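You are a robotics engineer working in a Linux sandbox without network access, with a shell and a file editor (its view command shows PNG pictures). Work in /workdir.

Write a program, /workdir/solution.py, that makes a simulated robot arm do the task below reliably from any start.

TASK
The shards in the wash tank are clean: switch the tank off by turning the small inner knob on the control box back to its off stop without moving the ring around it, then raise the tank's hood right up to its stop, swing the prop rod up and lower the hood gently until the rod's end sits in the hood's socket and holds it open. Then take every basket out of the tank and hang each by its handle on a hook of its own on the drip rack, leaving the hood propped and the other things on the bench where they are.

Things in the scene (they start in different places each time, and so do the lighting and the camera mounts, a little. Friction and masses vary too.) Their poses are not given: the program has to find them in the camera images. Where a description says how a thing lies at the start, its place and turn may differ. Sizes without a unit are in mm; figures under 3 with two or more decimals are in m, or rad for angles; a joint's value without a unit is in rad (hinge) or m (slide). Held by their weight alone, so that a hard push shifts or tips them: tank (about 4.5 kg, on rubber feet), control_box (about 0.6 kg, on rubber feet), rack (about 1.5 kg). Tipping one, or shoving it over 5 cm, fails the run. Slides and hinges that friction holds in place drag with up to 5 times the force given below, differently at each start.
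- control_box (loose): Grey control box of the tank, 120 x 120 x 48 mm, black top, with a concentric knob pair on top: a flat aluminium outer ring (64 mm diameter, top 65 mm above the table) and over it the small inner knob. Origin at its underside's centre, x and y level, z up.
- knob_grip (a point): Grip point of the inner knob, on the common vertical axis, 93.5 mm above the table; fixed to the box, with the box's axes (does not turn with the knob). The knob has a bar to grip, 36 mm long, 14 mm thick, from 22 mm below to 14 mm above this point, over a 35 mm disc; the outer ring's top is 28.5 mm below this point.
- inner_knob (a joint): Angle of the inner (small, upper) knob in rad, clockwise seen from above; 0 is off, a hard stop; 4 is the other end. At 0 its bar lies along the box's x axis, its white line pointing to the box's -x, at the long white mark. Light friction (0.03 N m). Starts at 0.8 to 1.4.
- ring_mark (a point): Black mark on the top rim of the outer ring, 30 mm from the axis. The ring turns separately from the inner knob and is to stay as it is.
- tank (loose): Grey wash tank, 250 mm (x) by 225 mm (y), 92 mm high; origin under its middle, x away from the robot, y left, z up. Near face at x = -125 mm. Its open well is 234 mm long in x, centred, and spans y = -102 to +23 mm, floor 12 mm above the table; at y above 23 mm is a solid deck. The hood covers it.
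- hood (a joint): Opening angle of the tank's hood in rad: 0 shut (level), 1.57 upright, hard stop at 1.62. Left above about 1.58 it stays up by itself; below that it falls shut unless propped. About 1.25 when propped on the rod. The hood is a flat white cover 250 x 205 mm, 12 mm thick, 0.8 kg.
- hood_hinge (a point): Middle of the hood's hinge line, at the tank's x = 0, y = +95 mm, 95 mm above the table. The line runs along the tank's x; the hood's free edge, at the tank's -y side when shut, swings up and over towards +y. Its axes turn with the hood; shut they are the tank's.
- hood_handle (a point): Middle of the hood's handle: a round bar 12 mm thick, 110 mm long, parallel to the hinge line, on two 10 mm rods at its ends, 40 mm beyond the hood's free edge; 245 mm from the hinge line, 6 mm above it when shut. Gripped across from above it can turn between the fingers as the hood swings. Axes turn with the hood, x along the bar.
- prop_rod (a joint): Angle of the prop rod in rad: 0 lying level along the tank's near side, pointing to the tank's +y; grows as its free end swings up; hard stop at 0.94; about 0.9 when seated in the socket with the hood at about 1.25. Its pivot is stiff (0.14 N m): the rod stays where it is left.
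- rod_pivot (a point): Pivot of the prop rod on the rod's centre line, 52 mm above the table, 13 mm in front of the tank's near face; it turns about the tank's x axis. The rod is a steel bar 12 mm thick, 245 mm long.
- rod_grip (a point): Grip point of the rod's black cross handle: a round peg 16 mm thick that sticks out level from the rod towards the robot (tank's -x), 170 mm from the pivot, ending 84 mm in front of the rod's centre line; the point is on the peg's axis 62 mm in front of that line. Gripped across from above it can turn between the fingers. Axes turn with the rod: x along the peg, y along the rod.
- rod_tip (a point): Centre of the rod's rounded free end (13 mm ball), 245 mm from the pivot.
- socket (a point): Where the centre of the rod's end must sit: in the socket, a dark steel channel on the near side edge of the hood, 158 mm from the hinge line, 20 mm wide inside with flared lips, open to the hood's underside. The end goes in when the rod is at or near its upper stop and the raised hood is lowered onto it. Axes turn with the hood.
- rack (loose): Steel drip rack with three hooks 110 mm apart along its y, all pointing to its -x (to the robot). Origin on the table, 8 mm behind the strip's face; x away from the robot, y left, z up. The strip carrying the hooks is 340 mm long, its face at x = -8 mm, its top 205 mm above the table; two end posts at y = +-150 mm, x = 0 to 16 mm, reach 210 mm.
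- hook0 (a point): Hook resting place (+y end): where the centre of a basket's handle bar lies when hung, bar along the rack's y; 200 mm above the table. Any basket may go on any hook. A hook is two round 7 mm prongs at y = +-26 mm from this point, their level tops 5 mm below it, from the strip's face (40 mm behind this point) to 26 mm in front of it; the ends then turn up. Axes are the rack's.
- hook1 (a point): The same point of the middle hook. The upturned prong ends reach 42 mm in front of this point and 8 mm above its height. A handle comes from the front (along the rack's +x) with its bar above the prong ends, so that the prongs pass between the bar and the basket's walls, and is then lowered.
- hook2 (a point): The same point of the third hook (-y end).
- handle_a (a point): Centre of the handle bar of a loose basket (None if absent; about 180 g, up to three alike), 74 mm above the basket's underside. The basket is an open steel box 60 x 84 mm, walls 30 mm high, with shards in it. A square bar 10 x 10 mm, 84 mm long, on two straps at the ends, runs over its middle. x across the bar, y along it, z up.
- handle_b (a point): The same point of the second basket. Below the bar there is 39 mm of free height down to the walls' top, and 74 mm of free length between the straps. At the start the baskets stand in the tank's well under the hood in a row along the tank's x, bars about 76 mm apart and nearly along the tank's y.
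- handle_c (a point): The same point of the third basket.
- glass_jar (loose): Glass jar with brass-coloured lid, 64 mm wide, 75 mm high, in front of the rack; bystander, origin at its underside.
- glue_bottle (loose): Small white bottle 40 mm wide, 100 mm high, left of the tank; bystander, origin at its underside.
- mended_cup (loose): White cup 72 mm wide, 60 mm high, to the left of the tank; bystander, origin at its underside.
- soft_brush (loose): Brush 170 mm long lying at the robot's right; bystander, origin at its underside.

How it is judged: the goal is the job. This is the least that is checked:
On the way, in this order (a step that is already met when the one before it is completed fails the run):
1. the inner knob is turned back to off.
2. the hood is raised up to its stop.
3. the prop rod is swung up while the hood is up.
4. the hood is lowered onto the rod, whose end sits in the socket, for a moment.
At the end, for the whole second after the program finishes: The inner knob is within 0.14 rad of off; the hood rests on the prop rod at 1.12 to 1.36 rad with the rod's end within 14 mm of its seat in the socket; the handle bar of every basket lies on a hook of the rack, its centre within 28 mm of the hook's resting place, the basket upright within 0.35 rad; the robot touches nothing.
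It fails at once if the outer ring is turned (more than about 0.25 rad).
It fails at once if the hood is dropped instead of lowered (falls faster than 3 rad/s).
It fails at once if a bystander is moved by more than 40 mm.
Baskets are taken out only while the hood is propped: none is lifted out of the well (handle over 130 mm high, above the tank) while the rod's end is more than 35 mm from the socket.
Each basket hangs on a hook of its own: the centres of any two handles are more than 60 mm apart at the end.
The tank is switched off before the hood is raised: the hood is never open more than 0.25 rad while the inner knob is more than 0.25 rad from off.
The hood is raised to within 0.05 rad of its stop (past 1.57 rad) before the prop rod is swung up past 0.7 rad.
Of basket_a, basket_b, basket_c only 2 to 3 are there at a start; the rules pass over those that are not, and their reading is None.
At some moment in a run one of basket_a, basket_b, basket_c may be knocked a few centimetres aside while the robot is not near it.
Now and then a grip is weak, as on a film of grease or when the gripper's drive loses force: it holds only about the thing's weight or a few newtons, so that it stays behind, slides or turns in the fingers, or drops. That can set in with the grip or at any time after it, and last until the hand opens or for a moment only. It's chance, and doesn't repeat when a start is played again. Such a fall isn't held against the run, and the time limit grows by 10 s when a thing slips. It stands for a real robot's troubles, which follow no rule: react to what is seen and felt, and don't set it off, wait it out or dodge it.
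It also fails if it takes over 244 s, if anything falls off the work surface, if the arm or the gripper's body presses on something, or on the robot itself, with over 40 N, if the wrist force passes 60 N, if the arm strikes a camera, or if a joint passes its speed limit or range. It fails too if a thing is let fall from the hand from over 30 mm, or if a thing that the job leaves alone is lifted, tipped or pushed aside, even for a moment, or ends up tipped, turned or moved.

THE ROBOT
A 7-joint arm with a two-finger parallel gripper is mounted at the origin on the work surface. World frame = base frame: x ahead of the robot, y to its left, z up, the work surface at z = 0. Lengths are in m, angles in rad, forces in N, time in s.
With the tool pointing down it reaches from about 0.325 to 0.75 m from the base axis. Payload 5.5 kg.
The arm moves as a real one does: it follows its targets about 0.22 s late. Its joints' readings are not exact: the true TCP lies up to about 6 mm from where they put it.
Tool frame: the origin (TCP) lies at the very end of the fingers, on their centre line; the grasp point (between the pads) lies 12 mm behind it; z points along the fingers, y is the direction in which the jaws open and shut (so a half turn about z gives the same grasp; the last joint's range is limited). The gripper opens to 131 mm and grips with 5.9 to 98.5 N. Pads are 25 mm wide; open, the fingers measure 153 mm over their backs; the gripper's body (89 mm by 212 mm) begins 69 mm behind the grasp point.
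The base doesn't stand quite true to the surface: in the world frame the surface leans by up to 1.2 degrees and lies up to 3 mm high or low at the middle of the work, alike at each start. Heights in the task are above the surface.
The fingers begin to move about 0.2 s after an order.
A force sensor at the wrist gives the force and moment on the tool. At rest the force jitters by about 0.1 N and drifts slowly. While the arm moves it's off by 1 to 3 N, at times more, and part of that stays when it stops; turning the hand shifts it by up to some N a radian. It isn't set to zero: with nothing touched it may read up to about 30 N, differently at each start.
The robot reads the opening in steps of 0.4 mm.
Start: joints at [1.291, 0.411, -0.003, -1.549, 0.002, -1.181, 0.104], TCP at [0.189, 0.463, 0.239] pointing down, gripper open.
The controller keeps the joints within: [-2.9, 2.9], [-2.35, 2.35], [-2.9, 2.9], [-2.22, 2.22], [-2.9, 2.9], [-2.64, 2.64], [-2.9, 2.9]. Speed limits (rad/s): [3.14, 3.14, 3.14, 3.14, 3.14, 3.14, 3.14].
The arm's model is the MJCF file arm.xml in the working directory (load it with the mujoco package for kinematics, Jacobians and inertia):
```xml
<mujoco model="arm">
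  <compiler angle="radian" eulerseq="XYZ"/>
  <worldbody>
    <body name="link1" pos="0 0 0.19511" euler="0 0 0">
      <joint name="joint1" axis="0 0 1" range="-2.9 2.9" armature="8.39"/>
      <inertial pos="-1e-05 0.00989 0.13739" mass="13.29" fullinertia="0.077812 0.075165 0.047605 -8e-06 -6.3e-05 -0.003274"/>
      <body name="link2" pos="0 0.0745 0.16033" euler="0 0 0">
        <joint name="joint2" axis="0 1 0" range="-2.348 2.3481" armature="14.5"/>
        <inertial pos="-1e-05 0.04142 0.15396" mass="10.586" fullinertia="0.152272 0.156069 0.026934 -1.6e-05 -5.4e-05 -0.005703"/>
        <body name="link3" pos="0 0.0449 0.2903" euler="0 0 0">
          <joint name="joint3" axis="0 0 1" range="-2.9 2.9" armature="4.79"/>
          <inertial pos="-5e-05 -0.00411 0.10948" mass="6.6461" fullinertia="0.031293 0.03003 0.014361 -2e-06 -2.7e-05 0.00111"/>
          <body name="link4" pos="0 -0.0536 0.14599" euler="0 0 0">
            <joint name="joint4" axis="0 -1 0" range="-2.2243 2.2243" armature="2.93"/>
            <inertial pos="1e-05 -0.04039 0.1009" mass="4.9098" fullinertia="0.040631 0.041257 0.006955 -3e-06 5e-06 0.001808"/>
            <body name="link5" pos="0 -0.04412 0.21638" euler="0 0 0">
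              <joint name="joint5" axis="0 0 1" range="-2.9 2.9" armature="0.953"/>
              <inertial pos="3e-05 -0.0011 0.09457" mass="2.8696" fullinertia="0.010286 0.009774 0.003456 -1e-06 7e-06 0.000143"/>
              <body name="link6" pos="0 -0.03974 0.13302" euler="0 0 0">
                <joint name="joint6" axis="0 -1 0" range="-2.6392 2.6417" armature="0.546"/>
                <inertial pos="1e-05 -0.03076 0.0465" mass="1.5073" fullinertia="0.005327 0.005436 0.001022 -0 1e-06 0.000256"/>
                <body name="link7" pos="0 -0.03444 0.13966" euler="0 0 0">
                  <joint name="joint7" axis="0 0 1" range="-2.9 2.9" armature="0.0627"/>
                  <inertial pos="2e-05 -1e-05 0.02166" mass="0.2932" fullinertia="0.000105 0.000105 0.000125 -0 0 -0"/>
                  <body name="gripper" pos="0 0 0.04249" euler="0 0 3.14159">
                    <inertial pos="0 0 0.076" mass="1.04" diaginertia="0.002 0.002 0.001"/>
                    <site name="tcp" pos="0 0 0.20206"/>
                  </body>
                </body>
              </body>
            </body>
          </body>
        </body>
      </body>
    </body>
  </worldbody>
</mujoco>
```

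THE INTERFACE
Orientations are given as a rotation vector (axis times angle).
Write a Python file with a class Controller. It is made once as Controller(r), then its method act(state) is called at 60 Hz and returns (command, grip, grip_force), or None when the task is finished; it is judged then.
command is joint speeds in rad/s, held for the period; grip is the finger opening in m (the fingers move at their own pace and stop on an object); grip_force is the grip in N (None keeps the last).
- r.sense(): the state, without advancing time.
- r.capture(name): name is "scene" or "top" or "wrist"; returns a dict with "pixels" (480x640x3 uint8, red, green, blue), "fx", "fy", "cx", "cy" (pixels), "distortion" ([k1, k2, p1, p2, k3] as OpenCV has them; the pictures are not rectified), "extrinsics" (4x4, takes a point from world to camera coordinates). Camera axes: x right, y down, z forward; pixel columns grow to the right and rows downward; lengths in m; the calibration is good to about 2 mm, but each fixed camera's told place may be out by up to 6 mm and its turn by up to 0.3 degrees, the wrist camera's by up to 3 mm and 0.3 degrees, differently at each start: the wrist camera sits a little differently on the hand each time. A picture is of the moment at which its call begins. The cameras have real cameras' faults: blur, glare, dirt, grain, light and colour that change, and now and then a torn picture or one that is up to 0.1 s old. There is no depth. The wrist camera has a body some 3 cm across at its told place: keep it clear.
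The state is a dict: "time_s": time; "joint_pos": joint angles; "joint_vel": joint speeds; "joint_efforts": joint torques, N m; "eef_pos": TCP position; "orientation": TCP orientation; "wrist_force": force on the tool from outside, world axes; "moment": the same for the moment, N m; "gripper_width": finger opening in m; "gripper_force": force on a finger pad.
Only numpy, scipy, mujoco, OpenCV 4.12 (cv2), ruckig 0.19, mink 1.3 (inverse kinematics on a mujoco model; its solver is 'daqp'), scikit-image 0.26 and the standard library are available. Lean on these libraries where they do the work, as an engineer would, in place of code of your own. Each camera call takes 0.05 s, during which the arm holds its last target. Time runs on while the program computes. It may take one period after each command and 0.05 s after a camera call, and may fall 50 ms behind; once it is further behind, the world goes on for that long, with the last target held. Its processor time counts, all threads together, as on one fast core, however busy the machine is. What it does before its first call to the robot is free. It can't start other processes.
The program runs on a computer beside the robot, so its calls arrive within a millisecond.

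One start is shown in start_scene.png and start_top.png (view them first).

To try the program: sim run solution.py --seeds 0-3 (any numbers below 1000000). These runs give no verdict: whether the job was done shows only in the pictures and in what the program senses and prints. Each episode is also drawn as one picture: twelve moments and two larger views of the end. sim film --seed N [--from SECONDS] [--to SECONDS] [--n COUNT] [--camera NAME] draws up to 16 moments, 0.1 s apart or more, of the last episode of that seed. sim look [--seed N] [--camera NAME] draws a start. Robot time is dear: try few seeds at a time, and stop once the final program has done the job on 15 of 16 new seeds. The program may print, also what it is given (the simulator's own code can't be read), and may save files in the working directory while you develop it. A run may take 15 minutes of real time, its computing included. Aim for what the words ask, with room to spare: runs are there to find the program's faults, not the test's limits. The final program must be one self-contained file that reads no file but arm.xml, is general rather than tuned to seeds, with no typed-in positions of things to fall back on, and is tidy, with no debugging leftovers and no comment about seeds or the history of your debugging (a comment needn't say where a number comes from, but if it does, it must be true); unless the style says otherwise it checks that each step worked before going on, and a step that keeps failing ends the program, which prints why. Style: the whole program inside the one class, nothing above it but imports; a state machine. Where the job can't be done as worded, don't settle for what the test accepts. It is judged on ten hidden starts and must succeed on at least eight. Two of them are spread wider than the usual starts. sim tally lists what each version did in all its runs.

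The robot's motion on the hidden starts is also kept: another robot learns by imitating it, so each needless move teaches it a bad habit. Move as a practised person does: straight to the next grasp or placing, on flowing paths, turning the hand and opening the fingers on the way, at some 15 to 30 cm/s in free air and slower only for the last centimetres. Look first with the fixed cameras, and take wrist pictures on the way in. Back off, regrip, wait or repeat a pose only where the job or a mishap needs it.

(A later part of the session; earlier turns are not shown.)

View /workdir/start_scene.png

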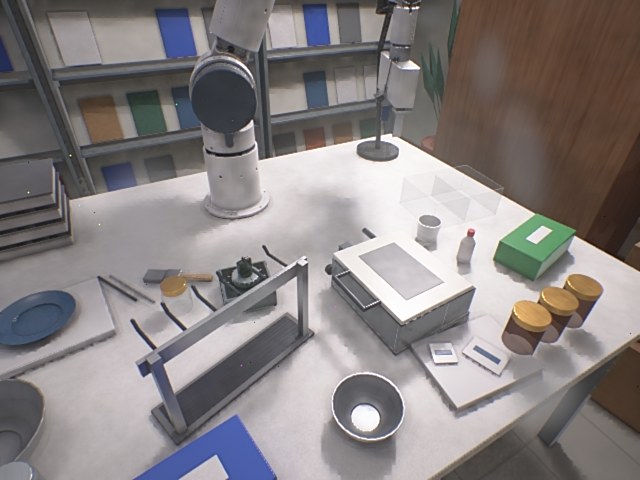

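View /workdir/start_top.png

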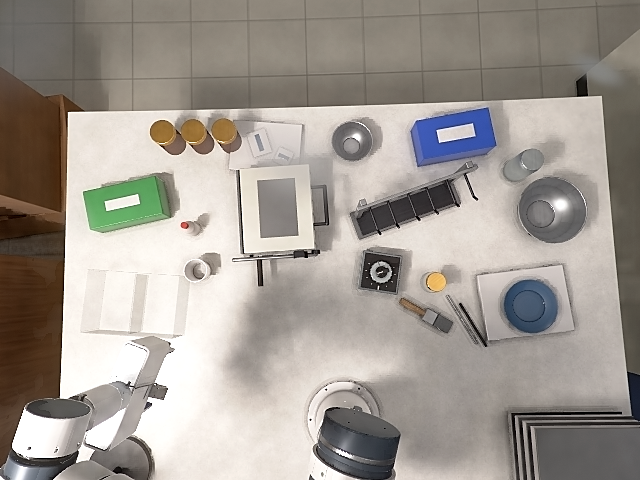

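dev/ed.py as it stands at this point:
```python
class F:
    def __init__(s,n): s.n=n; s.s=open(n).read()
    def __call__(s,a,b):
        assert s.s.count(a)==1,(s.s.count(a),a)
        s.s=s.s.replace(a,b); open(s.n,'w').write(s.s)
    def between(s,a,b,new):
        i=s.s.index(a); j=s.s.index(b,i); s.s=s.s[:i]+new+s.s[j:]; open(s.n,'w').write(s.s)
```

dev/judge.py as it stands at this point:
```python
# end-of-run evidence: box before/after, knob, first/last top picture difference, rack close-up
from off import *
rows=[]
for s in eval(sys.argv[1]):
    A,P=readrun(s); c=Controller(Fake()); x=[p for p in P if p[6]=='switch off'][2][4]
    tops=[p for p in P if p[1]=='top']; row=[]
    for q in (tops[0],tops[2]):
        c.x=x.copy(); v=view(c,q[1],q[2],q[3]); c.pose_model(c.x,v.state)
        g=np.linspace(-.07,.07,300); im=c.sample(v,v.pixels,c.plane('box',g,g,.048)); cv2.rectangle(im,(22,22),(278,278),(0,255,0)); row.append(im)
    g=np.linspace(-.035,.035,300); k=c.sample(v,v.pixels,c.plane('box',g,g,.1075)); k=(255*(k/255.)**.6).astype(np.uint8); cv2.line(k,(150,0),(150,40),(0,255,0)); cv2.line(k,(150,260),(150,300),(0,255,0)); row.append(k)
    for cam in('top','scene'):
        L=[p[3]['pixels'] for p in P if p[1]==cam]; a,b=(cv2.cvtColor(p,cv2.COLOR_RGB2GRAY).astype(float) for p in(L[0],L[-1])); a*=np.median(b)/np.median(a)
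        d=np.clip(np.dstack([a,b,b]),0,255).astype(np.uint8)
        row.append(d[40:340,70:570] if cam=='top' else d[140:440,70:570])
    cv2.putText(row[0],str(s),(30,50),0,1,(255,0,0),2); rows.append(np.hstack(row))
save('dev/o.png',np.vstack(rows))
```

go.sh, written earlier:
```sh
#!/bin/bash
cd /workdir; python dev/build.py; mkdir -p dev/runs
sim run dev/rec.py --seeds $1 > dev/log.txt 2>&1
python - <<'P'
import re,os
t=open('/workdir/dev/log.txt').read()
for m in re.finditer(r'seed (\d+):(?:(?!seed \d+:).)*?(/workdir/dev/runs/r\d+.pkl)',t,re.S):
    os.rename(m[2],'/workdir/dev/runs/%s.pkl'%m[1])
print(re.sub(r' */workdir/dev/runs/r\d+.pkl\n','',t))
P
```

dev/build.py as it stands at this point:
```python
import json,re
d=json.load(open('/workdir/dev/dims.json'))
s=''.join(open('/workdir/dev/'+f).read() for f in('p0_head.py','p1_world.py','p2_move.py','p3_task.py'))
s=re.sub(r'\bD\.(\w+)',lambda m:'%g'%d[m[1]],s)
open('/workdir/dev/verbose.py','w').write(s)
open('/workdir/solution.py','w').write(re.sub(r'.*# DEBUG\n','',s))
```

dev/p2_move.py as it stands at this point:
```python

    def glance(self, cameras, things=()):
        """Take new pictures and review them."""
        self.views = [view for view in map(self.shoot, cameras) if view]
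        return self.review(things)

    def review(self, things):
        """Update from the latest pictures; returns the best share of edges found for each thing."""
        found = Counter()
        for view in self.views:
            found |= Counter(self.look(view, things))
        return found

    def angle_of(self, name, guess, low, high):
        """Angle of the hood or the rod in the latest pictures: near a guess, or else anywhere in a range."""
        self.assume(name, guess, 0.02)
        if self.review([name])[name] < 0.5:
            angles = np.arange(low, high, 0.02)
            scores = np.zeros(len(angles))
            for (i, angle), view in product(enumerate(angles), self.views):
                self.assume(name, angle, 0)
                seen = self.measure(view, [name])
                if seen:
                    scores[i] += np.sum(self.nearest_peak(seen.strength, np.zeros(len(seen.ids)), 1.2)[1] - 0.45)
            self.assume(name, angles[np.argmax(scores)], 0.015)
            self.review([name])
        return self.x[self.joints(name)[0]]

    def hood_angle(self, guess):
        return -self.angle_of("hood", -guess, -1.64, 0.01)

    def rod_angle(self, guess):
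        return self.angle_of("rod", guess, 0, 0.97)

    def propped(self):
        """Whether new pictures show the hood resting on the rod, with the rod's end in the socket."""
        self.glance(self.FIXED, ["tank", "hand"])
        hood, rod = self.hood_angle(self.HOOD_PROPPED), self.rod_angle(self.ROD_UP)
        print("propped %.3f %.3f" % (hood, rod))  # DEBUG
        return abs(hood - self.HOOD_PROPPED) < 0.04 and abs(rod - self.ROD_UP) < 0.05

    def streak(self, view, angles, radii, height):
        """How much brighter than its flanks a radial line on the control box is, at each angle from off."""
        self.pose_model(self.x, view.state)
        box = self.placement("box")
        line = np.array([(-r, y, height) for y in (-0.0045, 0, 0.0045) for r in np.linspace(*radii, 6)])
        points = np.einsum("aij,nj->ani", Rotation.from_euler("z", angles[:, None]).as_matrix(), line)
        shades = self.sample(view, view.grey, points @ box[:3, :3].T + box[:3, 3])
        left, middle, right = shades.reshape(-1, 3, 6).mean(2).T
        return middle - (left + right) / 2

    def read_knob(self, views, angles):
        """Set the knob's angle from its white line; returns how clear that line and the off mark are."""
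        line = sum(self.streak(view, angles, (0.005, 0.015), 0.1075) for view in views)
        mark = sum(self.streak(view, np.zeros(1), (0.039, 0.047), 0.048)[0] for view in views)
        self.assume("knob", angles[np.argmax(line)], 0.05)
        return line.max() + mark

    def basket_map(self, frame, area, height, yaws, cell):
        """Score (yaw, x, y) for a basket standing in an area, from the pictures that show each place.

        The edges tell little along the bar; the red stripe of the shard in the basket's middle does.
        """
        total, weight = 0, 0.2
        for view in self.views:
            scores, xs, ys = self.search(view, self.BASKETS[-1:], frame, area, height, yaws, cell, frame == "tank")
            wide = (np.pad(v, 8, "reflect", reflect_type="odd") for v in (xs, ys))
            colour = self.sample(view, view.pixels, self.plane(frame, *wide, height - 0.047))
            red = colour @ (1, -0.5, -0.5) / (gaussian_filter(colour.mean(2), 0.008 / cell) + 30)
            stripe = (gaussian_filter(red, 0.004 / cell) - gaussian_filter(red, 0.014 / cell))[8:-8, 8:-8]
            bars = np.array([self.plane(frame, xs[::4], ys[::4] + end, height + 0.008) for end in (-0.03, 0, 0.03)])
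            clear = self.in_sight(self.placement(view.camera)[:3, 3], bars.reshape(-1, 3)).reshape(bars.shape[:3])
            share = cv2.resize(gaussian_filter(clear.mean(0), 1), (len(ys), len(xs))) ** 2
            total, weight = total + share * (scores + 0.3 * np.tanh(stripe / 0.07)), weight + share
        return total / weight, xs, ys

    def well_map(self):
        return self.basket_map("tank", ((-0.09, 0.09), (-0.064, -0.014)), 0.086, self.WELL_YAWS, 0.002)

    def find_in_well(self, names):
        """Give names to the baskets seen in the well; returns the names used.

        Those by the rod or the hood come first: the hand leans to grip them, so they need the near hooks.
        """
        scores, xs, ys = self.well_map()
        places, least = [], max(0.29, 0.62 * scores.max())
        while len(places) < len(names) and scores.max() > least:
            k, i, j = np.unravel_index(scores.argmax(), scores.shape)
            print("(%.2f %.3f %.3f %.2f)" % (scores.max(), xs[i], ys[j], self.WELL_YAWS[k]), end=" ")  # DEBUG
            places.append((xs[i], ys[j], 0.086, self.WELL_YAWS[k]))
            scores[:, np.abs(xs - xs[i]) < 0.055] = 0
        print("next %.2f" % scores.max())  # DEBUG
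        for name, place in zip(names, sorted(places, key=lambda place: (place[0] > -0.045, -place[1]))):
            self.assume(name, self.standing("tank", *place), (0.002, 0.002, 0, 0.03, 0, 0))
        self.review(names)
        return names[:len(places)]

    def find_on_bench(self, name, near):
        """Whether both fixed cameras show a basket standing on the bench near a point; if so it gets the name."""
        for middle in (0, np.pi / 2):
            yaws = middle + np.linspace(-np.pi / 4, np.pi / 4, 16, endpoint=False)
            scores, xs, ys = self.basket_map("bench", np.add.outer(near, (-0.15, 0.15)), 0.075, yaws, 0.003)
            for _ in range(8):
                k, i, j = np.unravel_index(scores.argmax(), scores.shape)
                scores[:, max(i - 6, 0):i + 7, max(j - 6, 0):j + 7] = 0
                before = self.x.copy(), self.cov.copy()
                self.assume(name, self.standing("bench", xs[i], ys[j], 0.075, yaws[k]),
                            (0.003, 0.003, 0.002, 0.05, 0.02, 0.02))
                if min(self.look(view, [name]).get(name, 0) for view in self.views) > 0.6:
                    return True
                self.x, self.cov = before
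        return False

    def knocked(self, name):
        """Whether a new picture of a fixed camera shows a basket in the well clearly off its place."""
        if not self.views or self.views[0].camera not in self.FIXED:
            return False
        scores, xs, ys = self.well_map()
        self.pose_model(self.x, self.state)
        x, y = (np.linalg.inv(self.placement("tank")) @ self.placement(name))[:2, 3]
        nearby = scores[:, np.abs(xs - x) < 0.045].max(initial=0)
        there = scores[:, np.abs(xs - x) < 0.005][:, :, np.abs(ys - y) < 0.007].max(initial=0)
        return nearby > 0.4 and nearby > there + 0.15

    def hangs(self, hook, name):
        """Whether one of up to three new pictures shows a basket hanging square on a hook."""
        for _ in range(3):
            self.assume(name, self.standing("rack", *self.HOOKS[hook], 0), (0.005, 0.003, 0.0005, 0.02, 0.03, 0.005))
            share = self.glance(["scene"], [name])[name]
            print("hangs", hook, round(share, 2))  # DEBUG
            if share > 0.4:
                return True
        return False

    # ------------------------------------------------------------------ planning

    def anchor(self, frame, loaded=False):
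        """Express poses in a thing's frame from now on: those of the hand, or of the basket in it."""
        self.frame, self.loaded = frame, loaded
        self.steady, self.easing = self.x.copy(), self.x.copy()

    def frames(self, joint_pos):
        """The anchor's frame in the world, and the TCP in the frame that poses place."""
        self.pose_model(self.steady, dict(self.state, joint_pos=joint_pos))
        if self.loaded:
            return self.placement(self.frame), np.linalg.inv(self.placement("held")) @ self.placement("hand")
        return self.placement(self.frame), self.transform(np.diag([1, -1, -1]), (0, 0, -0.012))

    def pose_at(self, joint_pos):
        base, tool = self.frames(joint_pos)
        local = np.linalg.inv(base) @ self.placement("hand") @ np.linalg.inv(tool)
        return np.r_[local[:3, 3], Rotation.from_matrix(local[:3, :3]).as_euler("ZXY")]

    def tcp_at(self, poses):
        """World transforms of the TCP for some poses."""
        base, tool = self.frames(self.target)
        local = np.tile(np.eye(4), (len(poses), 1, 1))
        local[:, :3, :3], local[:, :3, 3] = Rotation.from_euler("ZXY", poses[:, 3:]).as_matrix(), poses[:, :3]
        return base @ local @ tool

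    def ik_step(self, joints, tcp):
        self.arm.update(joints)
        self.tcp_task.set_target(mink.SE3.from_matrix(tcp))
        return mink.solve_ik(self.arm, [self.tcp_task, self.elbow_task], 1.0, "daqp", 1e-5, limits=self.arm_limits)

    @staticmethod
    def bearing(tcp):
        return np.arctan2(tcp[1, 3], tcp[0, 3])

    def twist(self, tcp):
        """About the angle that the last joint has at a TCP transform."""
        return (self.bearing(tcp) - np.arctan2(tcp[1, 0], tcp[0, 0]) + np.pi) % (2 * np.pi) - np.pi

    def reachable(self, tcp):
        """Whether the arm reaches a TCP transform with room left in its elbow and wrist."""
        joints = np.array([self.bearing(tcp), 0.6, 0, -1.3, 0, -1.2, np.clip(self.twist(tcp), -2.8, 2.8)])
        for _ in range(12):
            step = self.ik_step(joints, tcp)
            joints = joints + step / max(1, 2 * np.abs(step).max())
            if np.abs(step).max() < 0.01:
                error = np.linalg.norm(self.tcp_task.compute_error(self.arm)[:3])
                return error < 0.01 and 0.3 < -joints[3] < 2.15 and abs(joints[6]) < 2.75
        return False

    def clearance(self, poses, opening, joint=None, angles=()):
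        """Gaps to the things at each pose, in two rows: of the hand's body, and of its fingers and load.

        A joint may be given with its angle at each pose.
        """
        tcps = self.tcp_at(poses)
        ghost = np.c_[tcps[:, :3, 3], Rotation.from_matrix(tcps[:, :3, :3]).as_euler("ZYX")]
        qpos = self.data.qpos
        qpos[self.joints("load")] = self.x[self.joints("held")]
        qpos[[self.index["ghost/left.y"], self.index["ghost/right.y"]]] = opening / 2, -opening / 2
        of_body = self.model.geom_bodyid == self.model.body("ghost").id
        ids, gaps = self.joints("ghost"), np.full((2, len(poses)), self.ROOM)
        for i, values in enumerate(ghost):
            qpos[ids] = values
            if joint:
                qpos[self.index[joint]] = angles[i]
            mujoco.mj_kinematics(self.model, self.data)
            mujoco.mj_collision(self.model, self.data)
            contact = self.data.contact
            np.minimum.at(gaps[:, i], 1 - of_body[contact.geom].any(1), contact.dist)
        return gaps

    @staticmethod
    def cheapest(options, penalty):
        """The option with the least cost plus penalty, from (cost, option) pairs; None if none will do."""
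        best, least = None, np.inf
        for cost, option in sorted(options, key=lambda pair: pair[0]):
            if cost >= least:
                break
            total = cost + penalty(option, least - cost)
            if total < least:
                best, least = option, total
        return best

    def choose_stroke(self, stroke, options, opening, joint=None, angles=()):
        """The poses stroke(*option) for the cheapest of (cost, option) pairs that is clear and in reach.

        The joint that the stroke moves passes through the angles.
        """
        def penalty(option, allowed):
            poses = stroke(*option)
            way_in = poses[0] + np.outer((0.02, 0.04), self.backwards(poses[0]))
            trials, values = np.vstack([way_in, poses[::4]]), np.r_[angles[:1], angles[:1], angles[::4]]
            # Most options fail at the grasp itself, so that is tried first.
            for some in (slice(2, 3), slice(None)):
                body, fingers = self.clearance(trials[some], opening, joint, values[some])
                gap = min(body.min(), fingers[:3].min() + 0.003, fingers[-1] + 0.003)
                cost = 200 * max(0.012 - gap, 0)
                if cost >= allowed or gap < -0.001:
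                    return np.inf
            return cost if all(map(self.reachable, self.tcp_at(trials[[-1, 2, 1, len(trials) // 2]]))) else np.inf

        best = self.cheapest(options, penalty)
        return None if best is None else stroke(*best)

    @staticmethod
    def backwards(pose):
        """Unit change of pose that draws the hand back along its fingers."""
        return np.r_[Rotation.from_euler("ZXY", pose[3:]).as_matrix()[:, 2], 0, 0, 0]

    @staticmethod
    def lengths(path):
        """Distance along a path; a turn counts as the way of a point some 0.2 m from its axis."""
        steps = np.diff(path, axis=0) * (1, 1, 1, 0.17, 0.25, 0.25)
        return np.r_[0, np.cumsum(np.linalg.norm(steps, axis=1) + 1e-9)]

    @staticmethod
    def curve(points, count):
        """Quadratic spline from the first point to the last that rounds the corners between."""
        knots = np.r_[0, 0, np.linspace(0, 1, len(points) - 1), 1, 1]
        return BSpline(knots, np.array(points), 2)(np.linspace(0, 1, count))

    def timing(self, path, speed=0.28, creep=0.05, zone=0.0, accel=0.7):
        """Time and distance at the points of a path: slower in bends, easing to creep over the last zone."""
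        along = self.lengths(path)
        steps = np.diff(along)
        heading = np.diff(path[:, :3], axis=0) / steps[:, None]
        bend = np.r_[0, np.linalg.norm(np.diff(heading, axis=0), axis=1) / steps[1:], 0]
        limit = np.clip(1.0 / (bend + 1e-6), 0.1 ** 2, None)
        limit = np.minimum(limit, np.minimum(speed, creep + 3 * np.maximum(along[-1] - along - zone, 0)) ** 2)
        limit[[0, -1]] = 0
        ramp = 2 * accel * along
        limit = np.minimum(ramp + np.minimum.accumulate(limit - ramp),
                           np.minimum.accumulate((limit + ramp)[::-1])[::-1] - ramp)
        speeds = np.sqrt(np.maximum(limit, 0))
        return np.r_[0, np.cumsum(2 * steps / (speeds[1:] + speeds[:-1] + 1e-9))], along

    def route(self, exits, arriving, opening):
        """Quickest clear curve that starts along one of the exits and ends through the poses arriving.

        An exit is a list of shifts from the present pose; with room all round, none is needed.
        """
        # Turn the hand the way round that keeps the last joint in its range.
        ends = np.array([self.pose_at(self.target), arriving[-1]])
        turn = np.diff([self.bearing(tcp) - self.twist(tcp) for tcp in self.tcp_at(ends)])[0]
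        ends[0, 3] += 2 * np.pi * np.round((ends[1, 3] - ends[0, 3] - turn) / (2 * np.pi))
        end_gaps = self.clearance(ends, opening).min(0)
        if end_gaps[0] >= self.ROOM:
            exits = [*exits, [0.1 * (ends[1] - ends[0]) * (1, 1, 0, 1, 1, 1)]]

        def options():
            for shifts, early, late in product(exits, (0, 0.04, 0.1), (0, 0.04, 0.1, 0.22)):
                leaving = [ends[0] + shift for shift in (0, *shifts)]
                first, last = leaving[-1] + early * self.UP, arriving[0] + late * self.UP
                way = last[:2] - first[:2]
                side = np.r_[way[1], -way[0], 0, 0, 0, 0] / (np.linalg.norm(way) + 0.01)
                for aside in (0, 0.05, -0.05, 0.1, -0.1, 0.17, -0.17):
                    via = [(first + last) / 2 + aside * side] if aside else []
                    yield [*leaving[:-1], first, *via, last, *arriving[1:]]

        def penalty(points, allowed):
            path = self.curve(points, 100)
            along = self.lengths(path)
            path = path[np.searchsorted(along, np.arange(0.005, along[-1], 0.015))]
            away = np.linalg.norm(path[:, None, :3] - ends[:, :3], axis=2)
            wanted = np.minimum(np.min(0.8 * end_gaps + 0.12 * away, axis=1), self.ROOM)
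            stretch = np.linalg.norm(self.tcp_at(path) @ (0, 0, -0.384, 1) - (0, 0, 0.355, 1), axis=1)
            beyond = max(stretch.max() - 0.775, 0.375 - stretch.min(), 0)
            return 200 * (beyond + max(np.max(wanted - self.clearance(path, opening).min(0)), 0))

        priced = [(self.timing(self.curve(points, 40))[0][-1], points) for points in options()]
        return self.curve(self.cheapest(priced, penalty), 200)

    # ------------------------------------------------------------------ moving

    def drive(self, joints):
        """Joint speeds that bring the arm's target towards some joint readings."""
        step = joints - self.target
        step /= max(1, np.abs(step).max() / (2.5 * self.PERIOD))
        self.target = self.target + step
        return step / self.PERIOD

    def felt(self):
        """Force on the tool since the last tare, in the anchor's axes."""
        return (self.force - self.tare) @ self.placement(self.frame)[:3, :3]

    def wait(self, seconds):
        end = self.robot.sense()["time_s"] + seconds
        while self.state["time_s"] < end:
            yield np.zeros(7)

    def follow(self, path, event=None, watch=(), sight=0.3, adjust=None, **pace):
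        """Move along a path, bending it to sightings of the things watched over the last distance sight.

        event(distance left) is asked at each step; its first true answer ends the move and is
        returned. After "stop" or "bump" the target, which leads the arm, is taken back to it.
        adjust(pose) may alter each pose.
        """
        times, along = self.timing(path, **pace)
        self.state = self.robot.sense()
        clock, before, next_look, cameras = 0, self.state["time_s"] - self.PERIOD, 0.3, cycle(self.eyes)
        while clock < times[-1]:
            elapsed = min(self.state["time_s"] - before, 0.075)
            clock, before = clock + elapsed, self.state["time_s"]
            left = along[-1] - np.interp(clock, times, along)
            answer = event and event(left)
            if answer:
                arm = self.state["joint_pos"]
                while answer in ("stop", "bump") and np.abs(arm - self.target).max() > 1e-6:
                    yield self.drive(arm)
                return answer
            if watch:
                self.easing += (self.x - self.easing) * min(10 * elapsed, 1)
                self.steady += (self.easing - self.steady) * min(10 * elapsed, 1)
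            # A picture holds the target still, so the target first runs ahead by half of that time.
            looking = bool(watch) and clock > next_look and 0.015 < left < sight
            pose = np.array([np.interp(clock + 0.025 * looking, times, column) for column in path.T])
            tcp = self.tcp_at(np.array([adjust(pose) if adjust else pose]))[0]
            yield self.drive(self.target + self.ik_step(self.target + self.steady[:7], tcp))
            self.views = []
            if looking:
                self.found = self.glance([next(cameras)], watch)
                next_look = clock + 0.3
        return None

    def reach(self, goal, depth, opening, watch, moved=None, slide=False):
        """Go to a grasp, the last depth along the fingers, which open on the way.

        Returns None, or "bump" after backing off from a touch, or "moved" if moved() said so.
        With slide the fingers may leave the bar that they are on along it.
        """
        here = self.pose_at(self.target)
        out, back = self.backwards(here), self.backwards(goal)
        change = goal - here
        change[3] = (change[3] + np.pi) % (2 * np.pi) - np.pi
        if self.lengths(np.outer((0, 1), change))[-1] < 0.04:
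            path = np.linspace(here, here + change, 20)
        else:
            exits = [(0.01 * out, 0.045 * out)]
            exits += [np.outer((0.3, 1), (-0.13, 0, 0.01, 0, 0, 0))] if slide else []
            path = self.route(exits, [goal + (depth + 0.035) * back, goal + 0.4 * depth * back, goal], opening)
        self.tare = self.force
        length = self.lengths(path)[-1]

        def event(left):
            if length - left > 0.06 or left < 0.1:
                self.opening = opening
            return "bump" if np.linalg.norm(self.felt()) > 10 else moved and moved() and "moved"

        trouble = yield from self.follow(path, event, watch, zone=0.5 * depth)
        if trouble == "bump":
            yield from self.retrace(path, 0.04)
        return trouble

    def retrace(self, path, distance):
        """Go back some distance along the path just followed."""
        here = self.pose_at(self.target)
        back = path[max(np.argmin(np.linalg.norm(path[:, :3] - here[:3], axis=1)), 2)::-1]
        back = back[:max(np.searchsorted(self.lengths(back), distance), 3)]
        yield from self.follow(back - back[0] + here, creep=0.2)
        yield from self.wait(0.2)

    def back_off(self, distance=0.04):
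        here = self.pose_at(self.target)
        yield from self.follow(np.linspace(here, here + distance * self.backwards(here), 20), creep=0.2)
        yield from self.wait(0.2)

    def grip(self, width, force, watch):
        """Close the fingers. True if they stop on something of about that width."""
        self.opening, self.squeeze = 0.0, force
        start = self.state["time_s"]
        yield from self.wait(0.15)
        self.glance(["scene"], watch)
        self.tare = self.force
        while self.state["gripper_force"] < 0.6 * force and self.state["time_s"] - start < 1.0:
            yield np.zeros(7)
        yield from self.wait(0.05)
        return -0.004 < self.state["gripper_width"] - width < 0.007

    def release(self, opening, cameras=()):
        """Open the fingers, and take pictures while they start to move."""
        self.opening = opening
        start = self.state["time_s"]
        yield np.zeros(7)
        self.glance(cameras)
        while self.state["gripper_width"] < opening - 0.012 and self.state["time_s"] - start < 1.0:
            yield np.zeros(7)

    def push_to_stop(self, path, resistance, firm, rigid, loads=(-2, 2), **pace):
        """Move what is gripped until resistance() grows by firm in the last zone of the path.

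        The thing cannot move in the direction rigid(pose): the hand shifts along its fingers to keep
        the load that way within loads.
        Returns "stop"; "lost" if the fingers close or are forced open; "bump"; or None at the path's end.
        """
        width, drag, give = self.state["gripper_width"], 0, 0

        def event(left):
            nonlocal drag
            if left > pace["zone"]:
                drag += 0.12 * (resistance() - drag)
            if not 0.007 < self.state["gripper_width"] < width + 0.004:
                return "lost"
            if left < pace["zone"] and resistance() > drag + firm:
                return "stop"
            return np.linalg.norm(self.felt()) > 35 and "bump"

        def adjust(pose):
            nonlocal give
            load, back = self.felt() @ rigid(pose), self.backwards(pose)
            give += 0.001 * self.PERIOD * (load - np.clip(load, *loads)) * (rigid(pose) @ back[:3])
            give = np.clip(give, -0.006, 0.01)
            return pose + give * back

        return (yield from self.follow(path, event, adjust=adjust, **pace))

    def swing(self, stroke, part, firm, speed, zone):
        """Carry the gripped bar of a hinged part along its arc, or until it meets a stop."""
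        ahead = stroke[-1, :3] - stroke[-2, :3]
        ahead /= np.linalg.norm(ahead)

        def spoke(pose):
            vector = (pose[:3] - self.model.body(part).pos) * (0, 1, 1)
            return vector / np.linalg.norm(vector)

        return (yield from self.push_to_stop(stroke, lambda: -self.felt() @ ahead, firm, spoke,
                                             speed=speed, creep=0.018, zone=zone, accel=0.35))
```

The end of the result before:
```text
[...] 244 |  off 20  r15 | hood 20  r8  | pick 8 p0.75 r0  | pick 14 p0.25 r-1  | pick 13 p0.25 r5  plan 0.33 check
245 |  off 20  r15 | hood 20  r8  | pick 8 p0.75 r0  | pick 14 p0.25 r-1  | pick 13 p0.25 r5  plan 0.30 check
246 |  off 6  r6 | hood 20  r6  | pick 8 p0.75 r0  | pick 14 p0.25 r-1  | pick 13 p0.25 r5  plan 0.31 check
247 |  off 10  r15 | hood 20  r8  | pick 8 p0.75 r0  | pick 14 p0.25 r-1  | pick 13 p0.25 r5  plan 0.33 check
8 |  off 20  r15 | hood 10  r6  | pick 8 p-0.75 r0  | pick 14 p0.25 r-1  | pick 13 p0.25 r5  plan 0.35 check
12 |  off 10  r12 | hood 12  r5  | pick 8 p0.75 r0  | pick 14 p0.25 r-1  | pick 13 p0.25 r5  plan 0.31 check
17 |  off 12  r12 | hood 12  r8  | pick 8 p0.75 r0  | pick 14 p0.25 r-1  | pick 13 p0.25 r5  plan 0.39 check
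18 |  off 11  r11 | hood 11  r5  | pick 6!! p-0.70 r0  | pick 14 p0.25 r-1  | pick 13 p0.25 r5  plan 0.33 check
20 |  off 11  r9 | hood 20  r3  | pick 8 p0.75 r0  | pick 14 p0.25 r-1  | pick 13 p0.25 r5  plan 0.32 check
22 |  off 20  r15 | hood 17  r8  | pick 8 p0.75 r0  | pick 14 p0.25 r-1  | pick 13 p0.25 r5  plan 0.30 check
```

```bash
cd /workdir/dev && python - <<'E'
from ed import F
m=F('p2_move.py')
m('''                gap = min(body.min(), fingers[:3].min() + 0.003, fingers[-1] + 0.003)
                cost = 200 * max(0.012 - gap, 0)
                if cost >= allowed or gap < -0.001:
''','''                gaps = np.array([body.min(), min(*fingers[:3], fingers[-1])])
                cost = 200 * np.maximum((0.012, 0.009) - gaps, 0).sum()
                if cost >= allowed or gaps.min() < -0.002:
''')
m('- width < 0.007','- width < 0.009')
E
cat >> rec.py <<'E'
_cs=Controller.choose_stroke
def cs(s,stroke,options,*a):
    if FAULT.get('lean') and s.step=='pick' and not s.hung: options=[o for o in options if abs(o[1][1])>.77]
    return _cs(s,stroke,options,*a)
Controller.choose_stroke=cs
E
python t3.py "[209,218,226,227,234,243,246,18,20]" -0.018 | sed 's/R[0-9.]*s\//r/g; s/|  rod 20  r6 | hood 20  r10//; s/r-3//g'; echo; echo "{'lean':1}" > fault.txt; ./go.sh 18,209,234,246 | grep -v -E "^ *(propped|next|hangs)"; python judge.py "[18,209,234,246]"
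```

View /workdir/dev/o.png

```text

209 |  off 2!!  r12 | hood 20  r3  | pick 10 p0.80 r0  | pick 14 p0.25 r-2  | pick 13 p0.25 r5  plan 0.54 check
218 |  off 20  r15 | hood 12  r5  | pick 8 p-0.75 r0  | pick 14 p0.25 r-1  | pick 13 p0.25 r5  plan 0.33 check
226 |  off 15  r11 | hood 11  r5  | pick 6!! p0.70 r0  | pick 14 p0.25 r-1  | pick 13 p0.25 r5  plan 0.36 check
227 |  off 12  r12 | hood 11  r8  | pick 8 p-0.75 r0  | pick 14 p0.25 r-1  | pick 13 p0.25 r5 r-6 plan 0.41 check
234 |  off 13  r14 | hood 13  r7  | pick 8 p0.75 r0  | pick 14 p0.25 r-1  | pick 13 p0.25 r5  plan 0.33 check
243 |  off 16  r15 | hood 12  r5  | pick 7 p-0.75 r0  | pick 14 p0.25 r-1  | pick 13 p0.25 r5  plan 0.34 check
246 |  off 6  r6 | hood 20  r6  | pick 10 p0.80 r0  | pick 14 p0.25 r-2  | pick 13 p0.25 r5  plan 0.31 check
18 |  off 11  r11 | hood 11  r5  | pick 6!! p-0.70 r0  | pick 14 p0.25 r-1  | pick 13 p0.25 r5  plan 0.31 check
20 |  off 14  r9 | hood 20  r4  | pick 10 p0.80 r0  | pick 14 p0.25 r-2  | pick 13 p0.25 r5  plan 0.34 check
seed 18: ran (28.13 s, 1.17 s of it while the program computed)
  peaks (forces smoothed over 0.04 s; joint_speed as a share of its limit): {'wrist_N': 22.74, 'joint_speed': 0.35}
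  printed:
    [ 0.    -0.     0.107 -1.29   0.2   -0.   ]
    [0.0 switch off] knob stop 0.055 0.0 0.61 [-0.     0.     0.004]
    [ 0.03  -0.153  0.094  0.25  -0.35   0.15 ]
    [7.8 raise hood] hood stop 1.622
    [14.9 raise rod] rod 0.907
    [20.7 prop hood] prop stop
    [25.9 find] propped 1.231 0.921
    (0.64 -0.078 -0.032 0.00) (0.60 -0.020 -0.058 -0.06) (0.55 0.072 -0.030 0.06) next 0.00
    26.0 s, pick: there is no room to grip the basket
    (0.63 -0.078 -0.032 0.00) (0.59 -0.020 -0.058 -0.06) (0.56 0.072 -0.030 0.06) next 0.00
    26.1 s, pick: there is no room to grip the basket
    (0.65 -0.078 -0.032 0.00) (0.60 -0.020 -0.058 -0.06) (0.56 0.072 -0.030 0.06) next 0.00
    26.3 s, pick: there is no room to grip the basket
    (0.65 -0.078 -0.032 0.00) (0.60 -0.020 -0.058 -0.06) (0.55 0.072 -0.030 0.06) next 0.00
    26.5 s, pick: there is no room to grip the basket
    [26.4 give up] Stopped: the job is not done.
seed 209: ran (47.79 s, 2.08 s of it while the program computed)
  peaks (forces smoothed over 0.04 s; joint_speed as a share of its limit): {'wrist_N': 24.96, 'joint_speed': 0.4}
  printed:
    [ 0.    -0.     0.107 -1.19  -0.2   -0.1  ]
    [0.0 switch off] knob stop 0.023 0.0 0.73 [-0.    -0.001  0.018]
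    [ 0.001 -0.15   0.093  0.     0.    -0.1  ]
    [7.8 raise hood] hood stop 1.623
    [14.0 raise rod] rod 0.923
    [20.1 prop hood] prop stop
    [25.3 find] propped 1.235 0.906
    (0.52 0.002 -0.042 0.00) (0.44 -0.080 -0.038 0.00) next 0.14
    [-0.    -0.005 -0.002 -1.571  0.     0.8  ]
    [25.3 pick] 0.70/0.00 [29.0 hang] hang (0, 3.141592653589793) lost [-0.188  0.5    0.115 -2.891 -0.004 -0.005] [ 0.    -0.006 -0.003  0.     0.     0.799]
    30.0 s, hang: the basket slipped from the fingers
    [30.0 find] propped 1.234 0.911
    (0.49 0.002 -0.042 0.00) (0.38 -0.080 -0.034 0.00) next 0.12
    [-0.    -0.005 -0.002 -1.571  0.     0.8  ]
    [30.0 pick] 0.70/0.00 [31.9 hang] 0.43/0.64 0.25/0.78 0.11/0.74 0.02/0.54 hang (0, 3.141592653589793) stop [-0.047  0.11   0.199 -3.141 -0.001  0.002] [-0.    -0.001  0.     0.     0.     0.817]
    [36.5 find] propped 1.233 0.909
    (0.51 0.002 -0.042 0.00) next 0.16
    [-0.    -0.    -0.003 -1.571  0.     0.05 ]
    [36.5 pick] 0.78/0.00 [40.2 hang] 0.43/0.69 0.26/0.75 0.12/0.71 0.02/0.75 hang (1, 3.141592653589793) stop [-0.048 -0.001  0.2    3.14   0.002  0.001] [-0.     0.001  0.003  0.     0.     0.056]
    [45.1 find] propped 1.233 0.910
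    [45.1 check] hangs 0 0.69
    [46.0 done] The job is done.
seed 234: ran (26.02 s, 0.92 s of it while the program computed)
  peaks (forces smoothed over 0.04 s; joint_speed as a share of its limit): {'wrist_N': 23.68, 'joint_speed': 0.59}
  printed:
    [ 0.    -0.     0.107 -0.97  -0.1   -0.1  ]
    [0.0 switch off] knob stop 0.001 0.0 0.72 [-0.001  0.     0.036]
    [-0.028 -0.152  0.093 -0.25  -0.2   -0.25 ]
    [7.1 raise hood] hood stop 1.62
    [13.3 raise rod] rod 0.908
    [18.7 prop hood] prop stop
    [23.8 find] propped 1.233 0.920
    (0.60 -0.006 -0.026 0.00) (0.57 -0.080 -0.034 0.00) (0.55 0.080 -0.040 0.00) next 0.00
    23.9 s, pick: there is no room to grip the basket
    (0.60 -0.006 -0.026 0.00) (0.56 0.080 -0.040 0.00) (0.56 -0.080 -0.034 0.00) next 0.00
    24.0 s, pick: there is no room to grip the basket
    (0.60 -0.006 -0.026 0.00) (0.56 0.080 -0.040 0.00) (0.56 -0.080 -0.034 0.00) next 0.00
    24.2 s, pick: there is no room to grip the basket
    (0.58 -0.006 -0.026 0.06) (0.56 -0.080 -0.034 0.00) (0.55 0.080 -0.040 0.00) next 0.00
    24.4 s, pick: there is no room to grip the basket
    [24.3 give up] Stopped: the job is not done.
seed 246: ran (43.09 s, 1.34 s of it while the program computed)
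  peaks (forces smoothed over 0.04 s; joint_speed as a share of its limit): {'wrist_N': 20.95, 'joint_speed': 0.44}
  printed:
    [-0.003  0.007  0.095 -1.18   0.    -0.2  ]
    [0.0 switch off] knob stop 0.006 0.0 0.68 [-0.001 -0.001  0.008]
    [ 0.001 -0.15   0.093  0.     0.    -0.1  ]
    [7.5 raise hood] hood stop 1.614
    [13.6 raise rod] rod 0.934
    [19.6 prop hood] prop stop
    [24.8 find] propped 1.237 0.914
    (0.73 -0.072 -0.034 0.00) (0.68 0.000 -0.036 0.00) next 0.22
    [-0.    -0.005 -0.002 -1.571  0.     0.8  ]
    [24.8 pick] 0.58/0.00 [28.6 hang] 0.43/0.64 0.35/0.70 0.27/0.67 0.19/0.67 0.13/0.71 0.06/0.58 0.03/0.58 hang (0, 3.141592653589793) stop [-0.048  0.11   0.2   -3.141 -0.     0.001] [-0.    -0.005 -0.002  0.     0.     0.803]
    [32.4 find] propped 1.237 0.915
    (0.55 -0.002 -0.030 -0.06) next 0.19
    [-0.    -0.001 -0.003 -1.571  0.     0.15 ]
    [32.5 pick] 0.69/0.00 [35.8 hang] 0.43/0.66 0.34/0.76 0.25/0.69 0.17/0.66 0.11/0.71 0.05/0.77 0.02/0.54 hang (1, 3.141592653589793) stop [-0.047 -0.001  0.2    3.14   0.002  0.002] [ 0.    -0.001  0.003  0.     0.     0.158]
    [40.4 find] propped 1.237 0.915
    [40.4 check] hangs 0 0.73
    [41.3 done] The job is done.
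seed 18 drawn, picture: /workdir/pics/film_101_18.png
seed 209 drawn, picture: /workdir/pics/film_101_209.png
seed 234 drawn, picture: /workdir/pics/film_101_234.png
seed 246 drawn, picture: /workdir/pics/film_101_246.png
4 run
```

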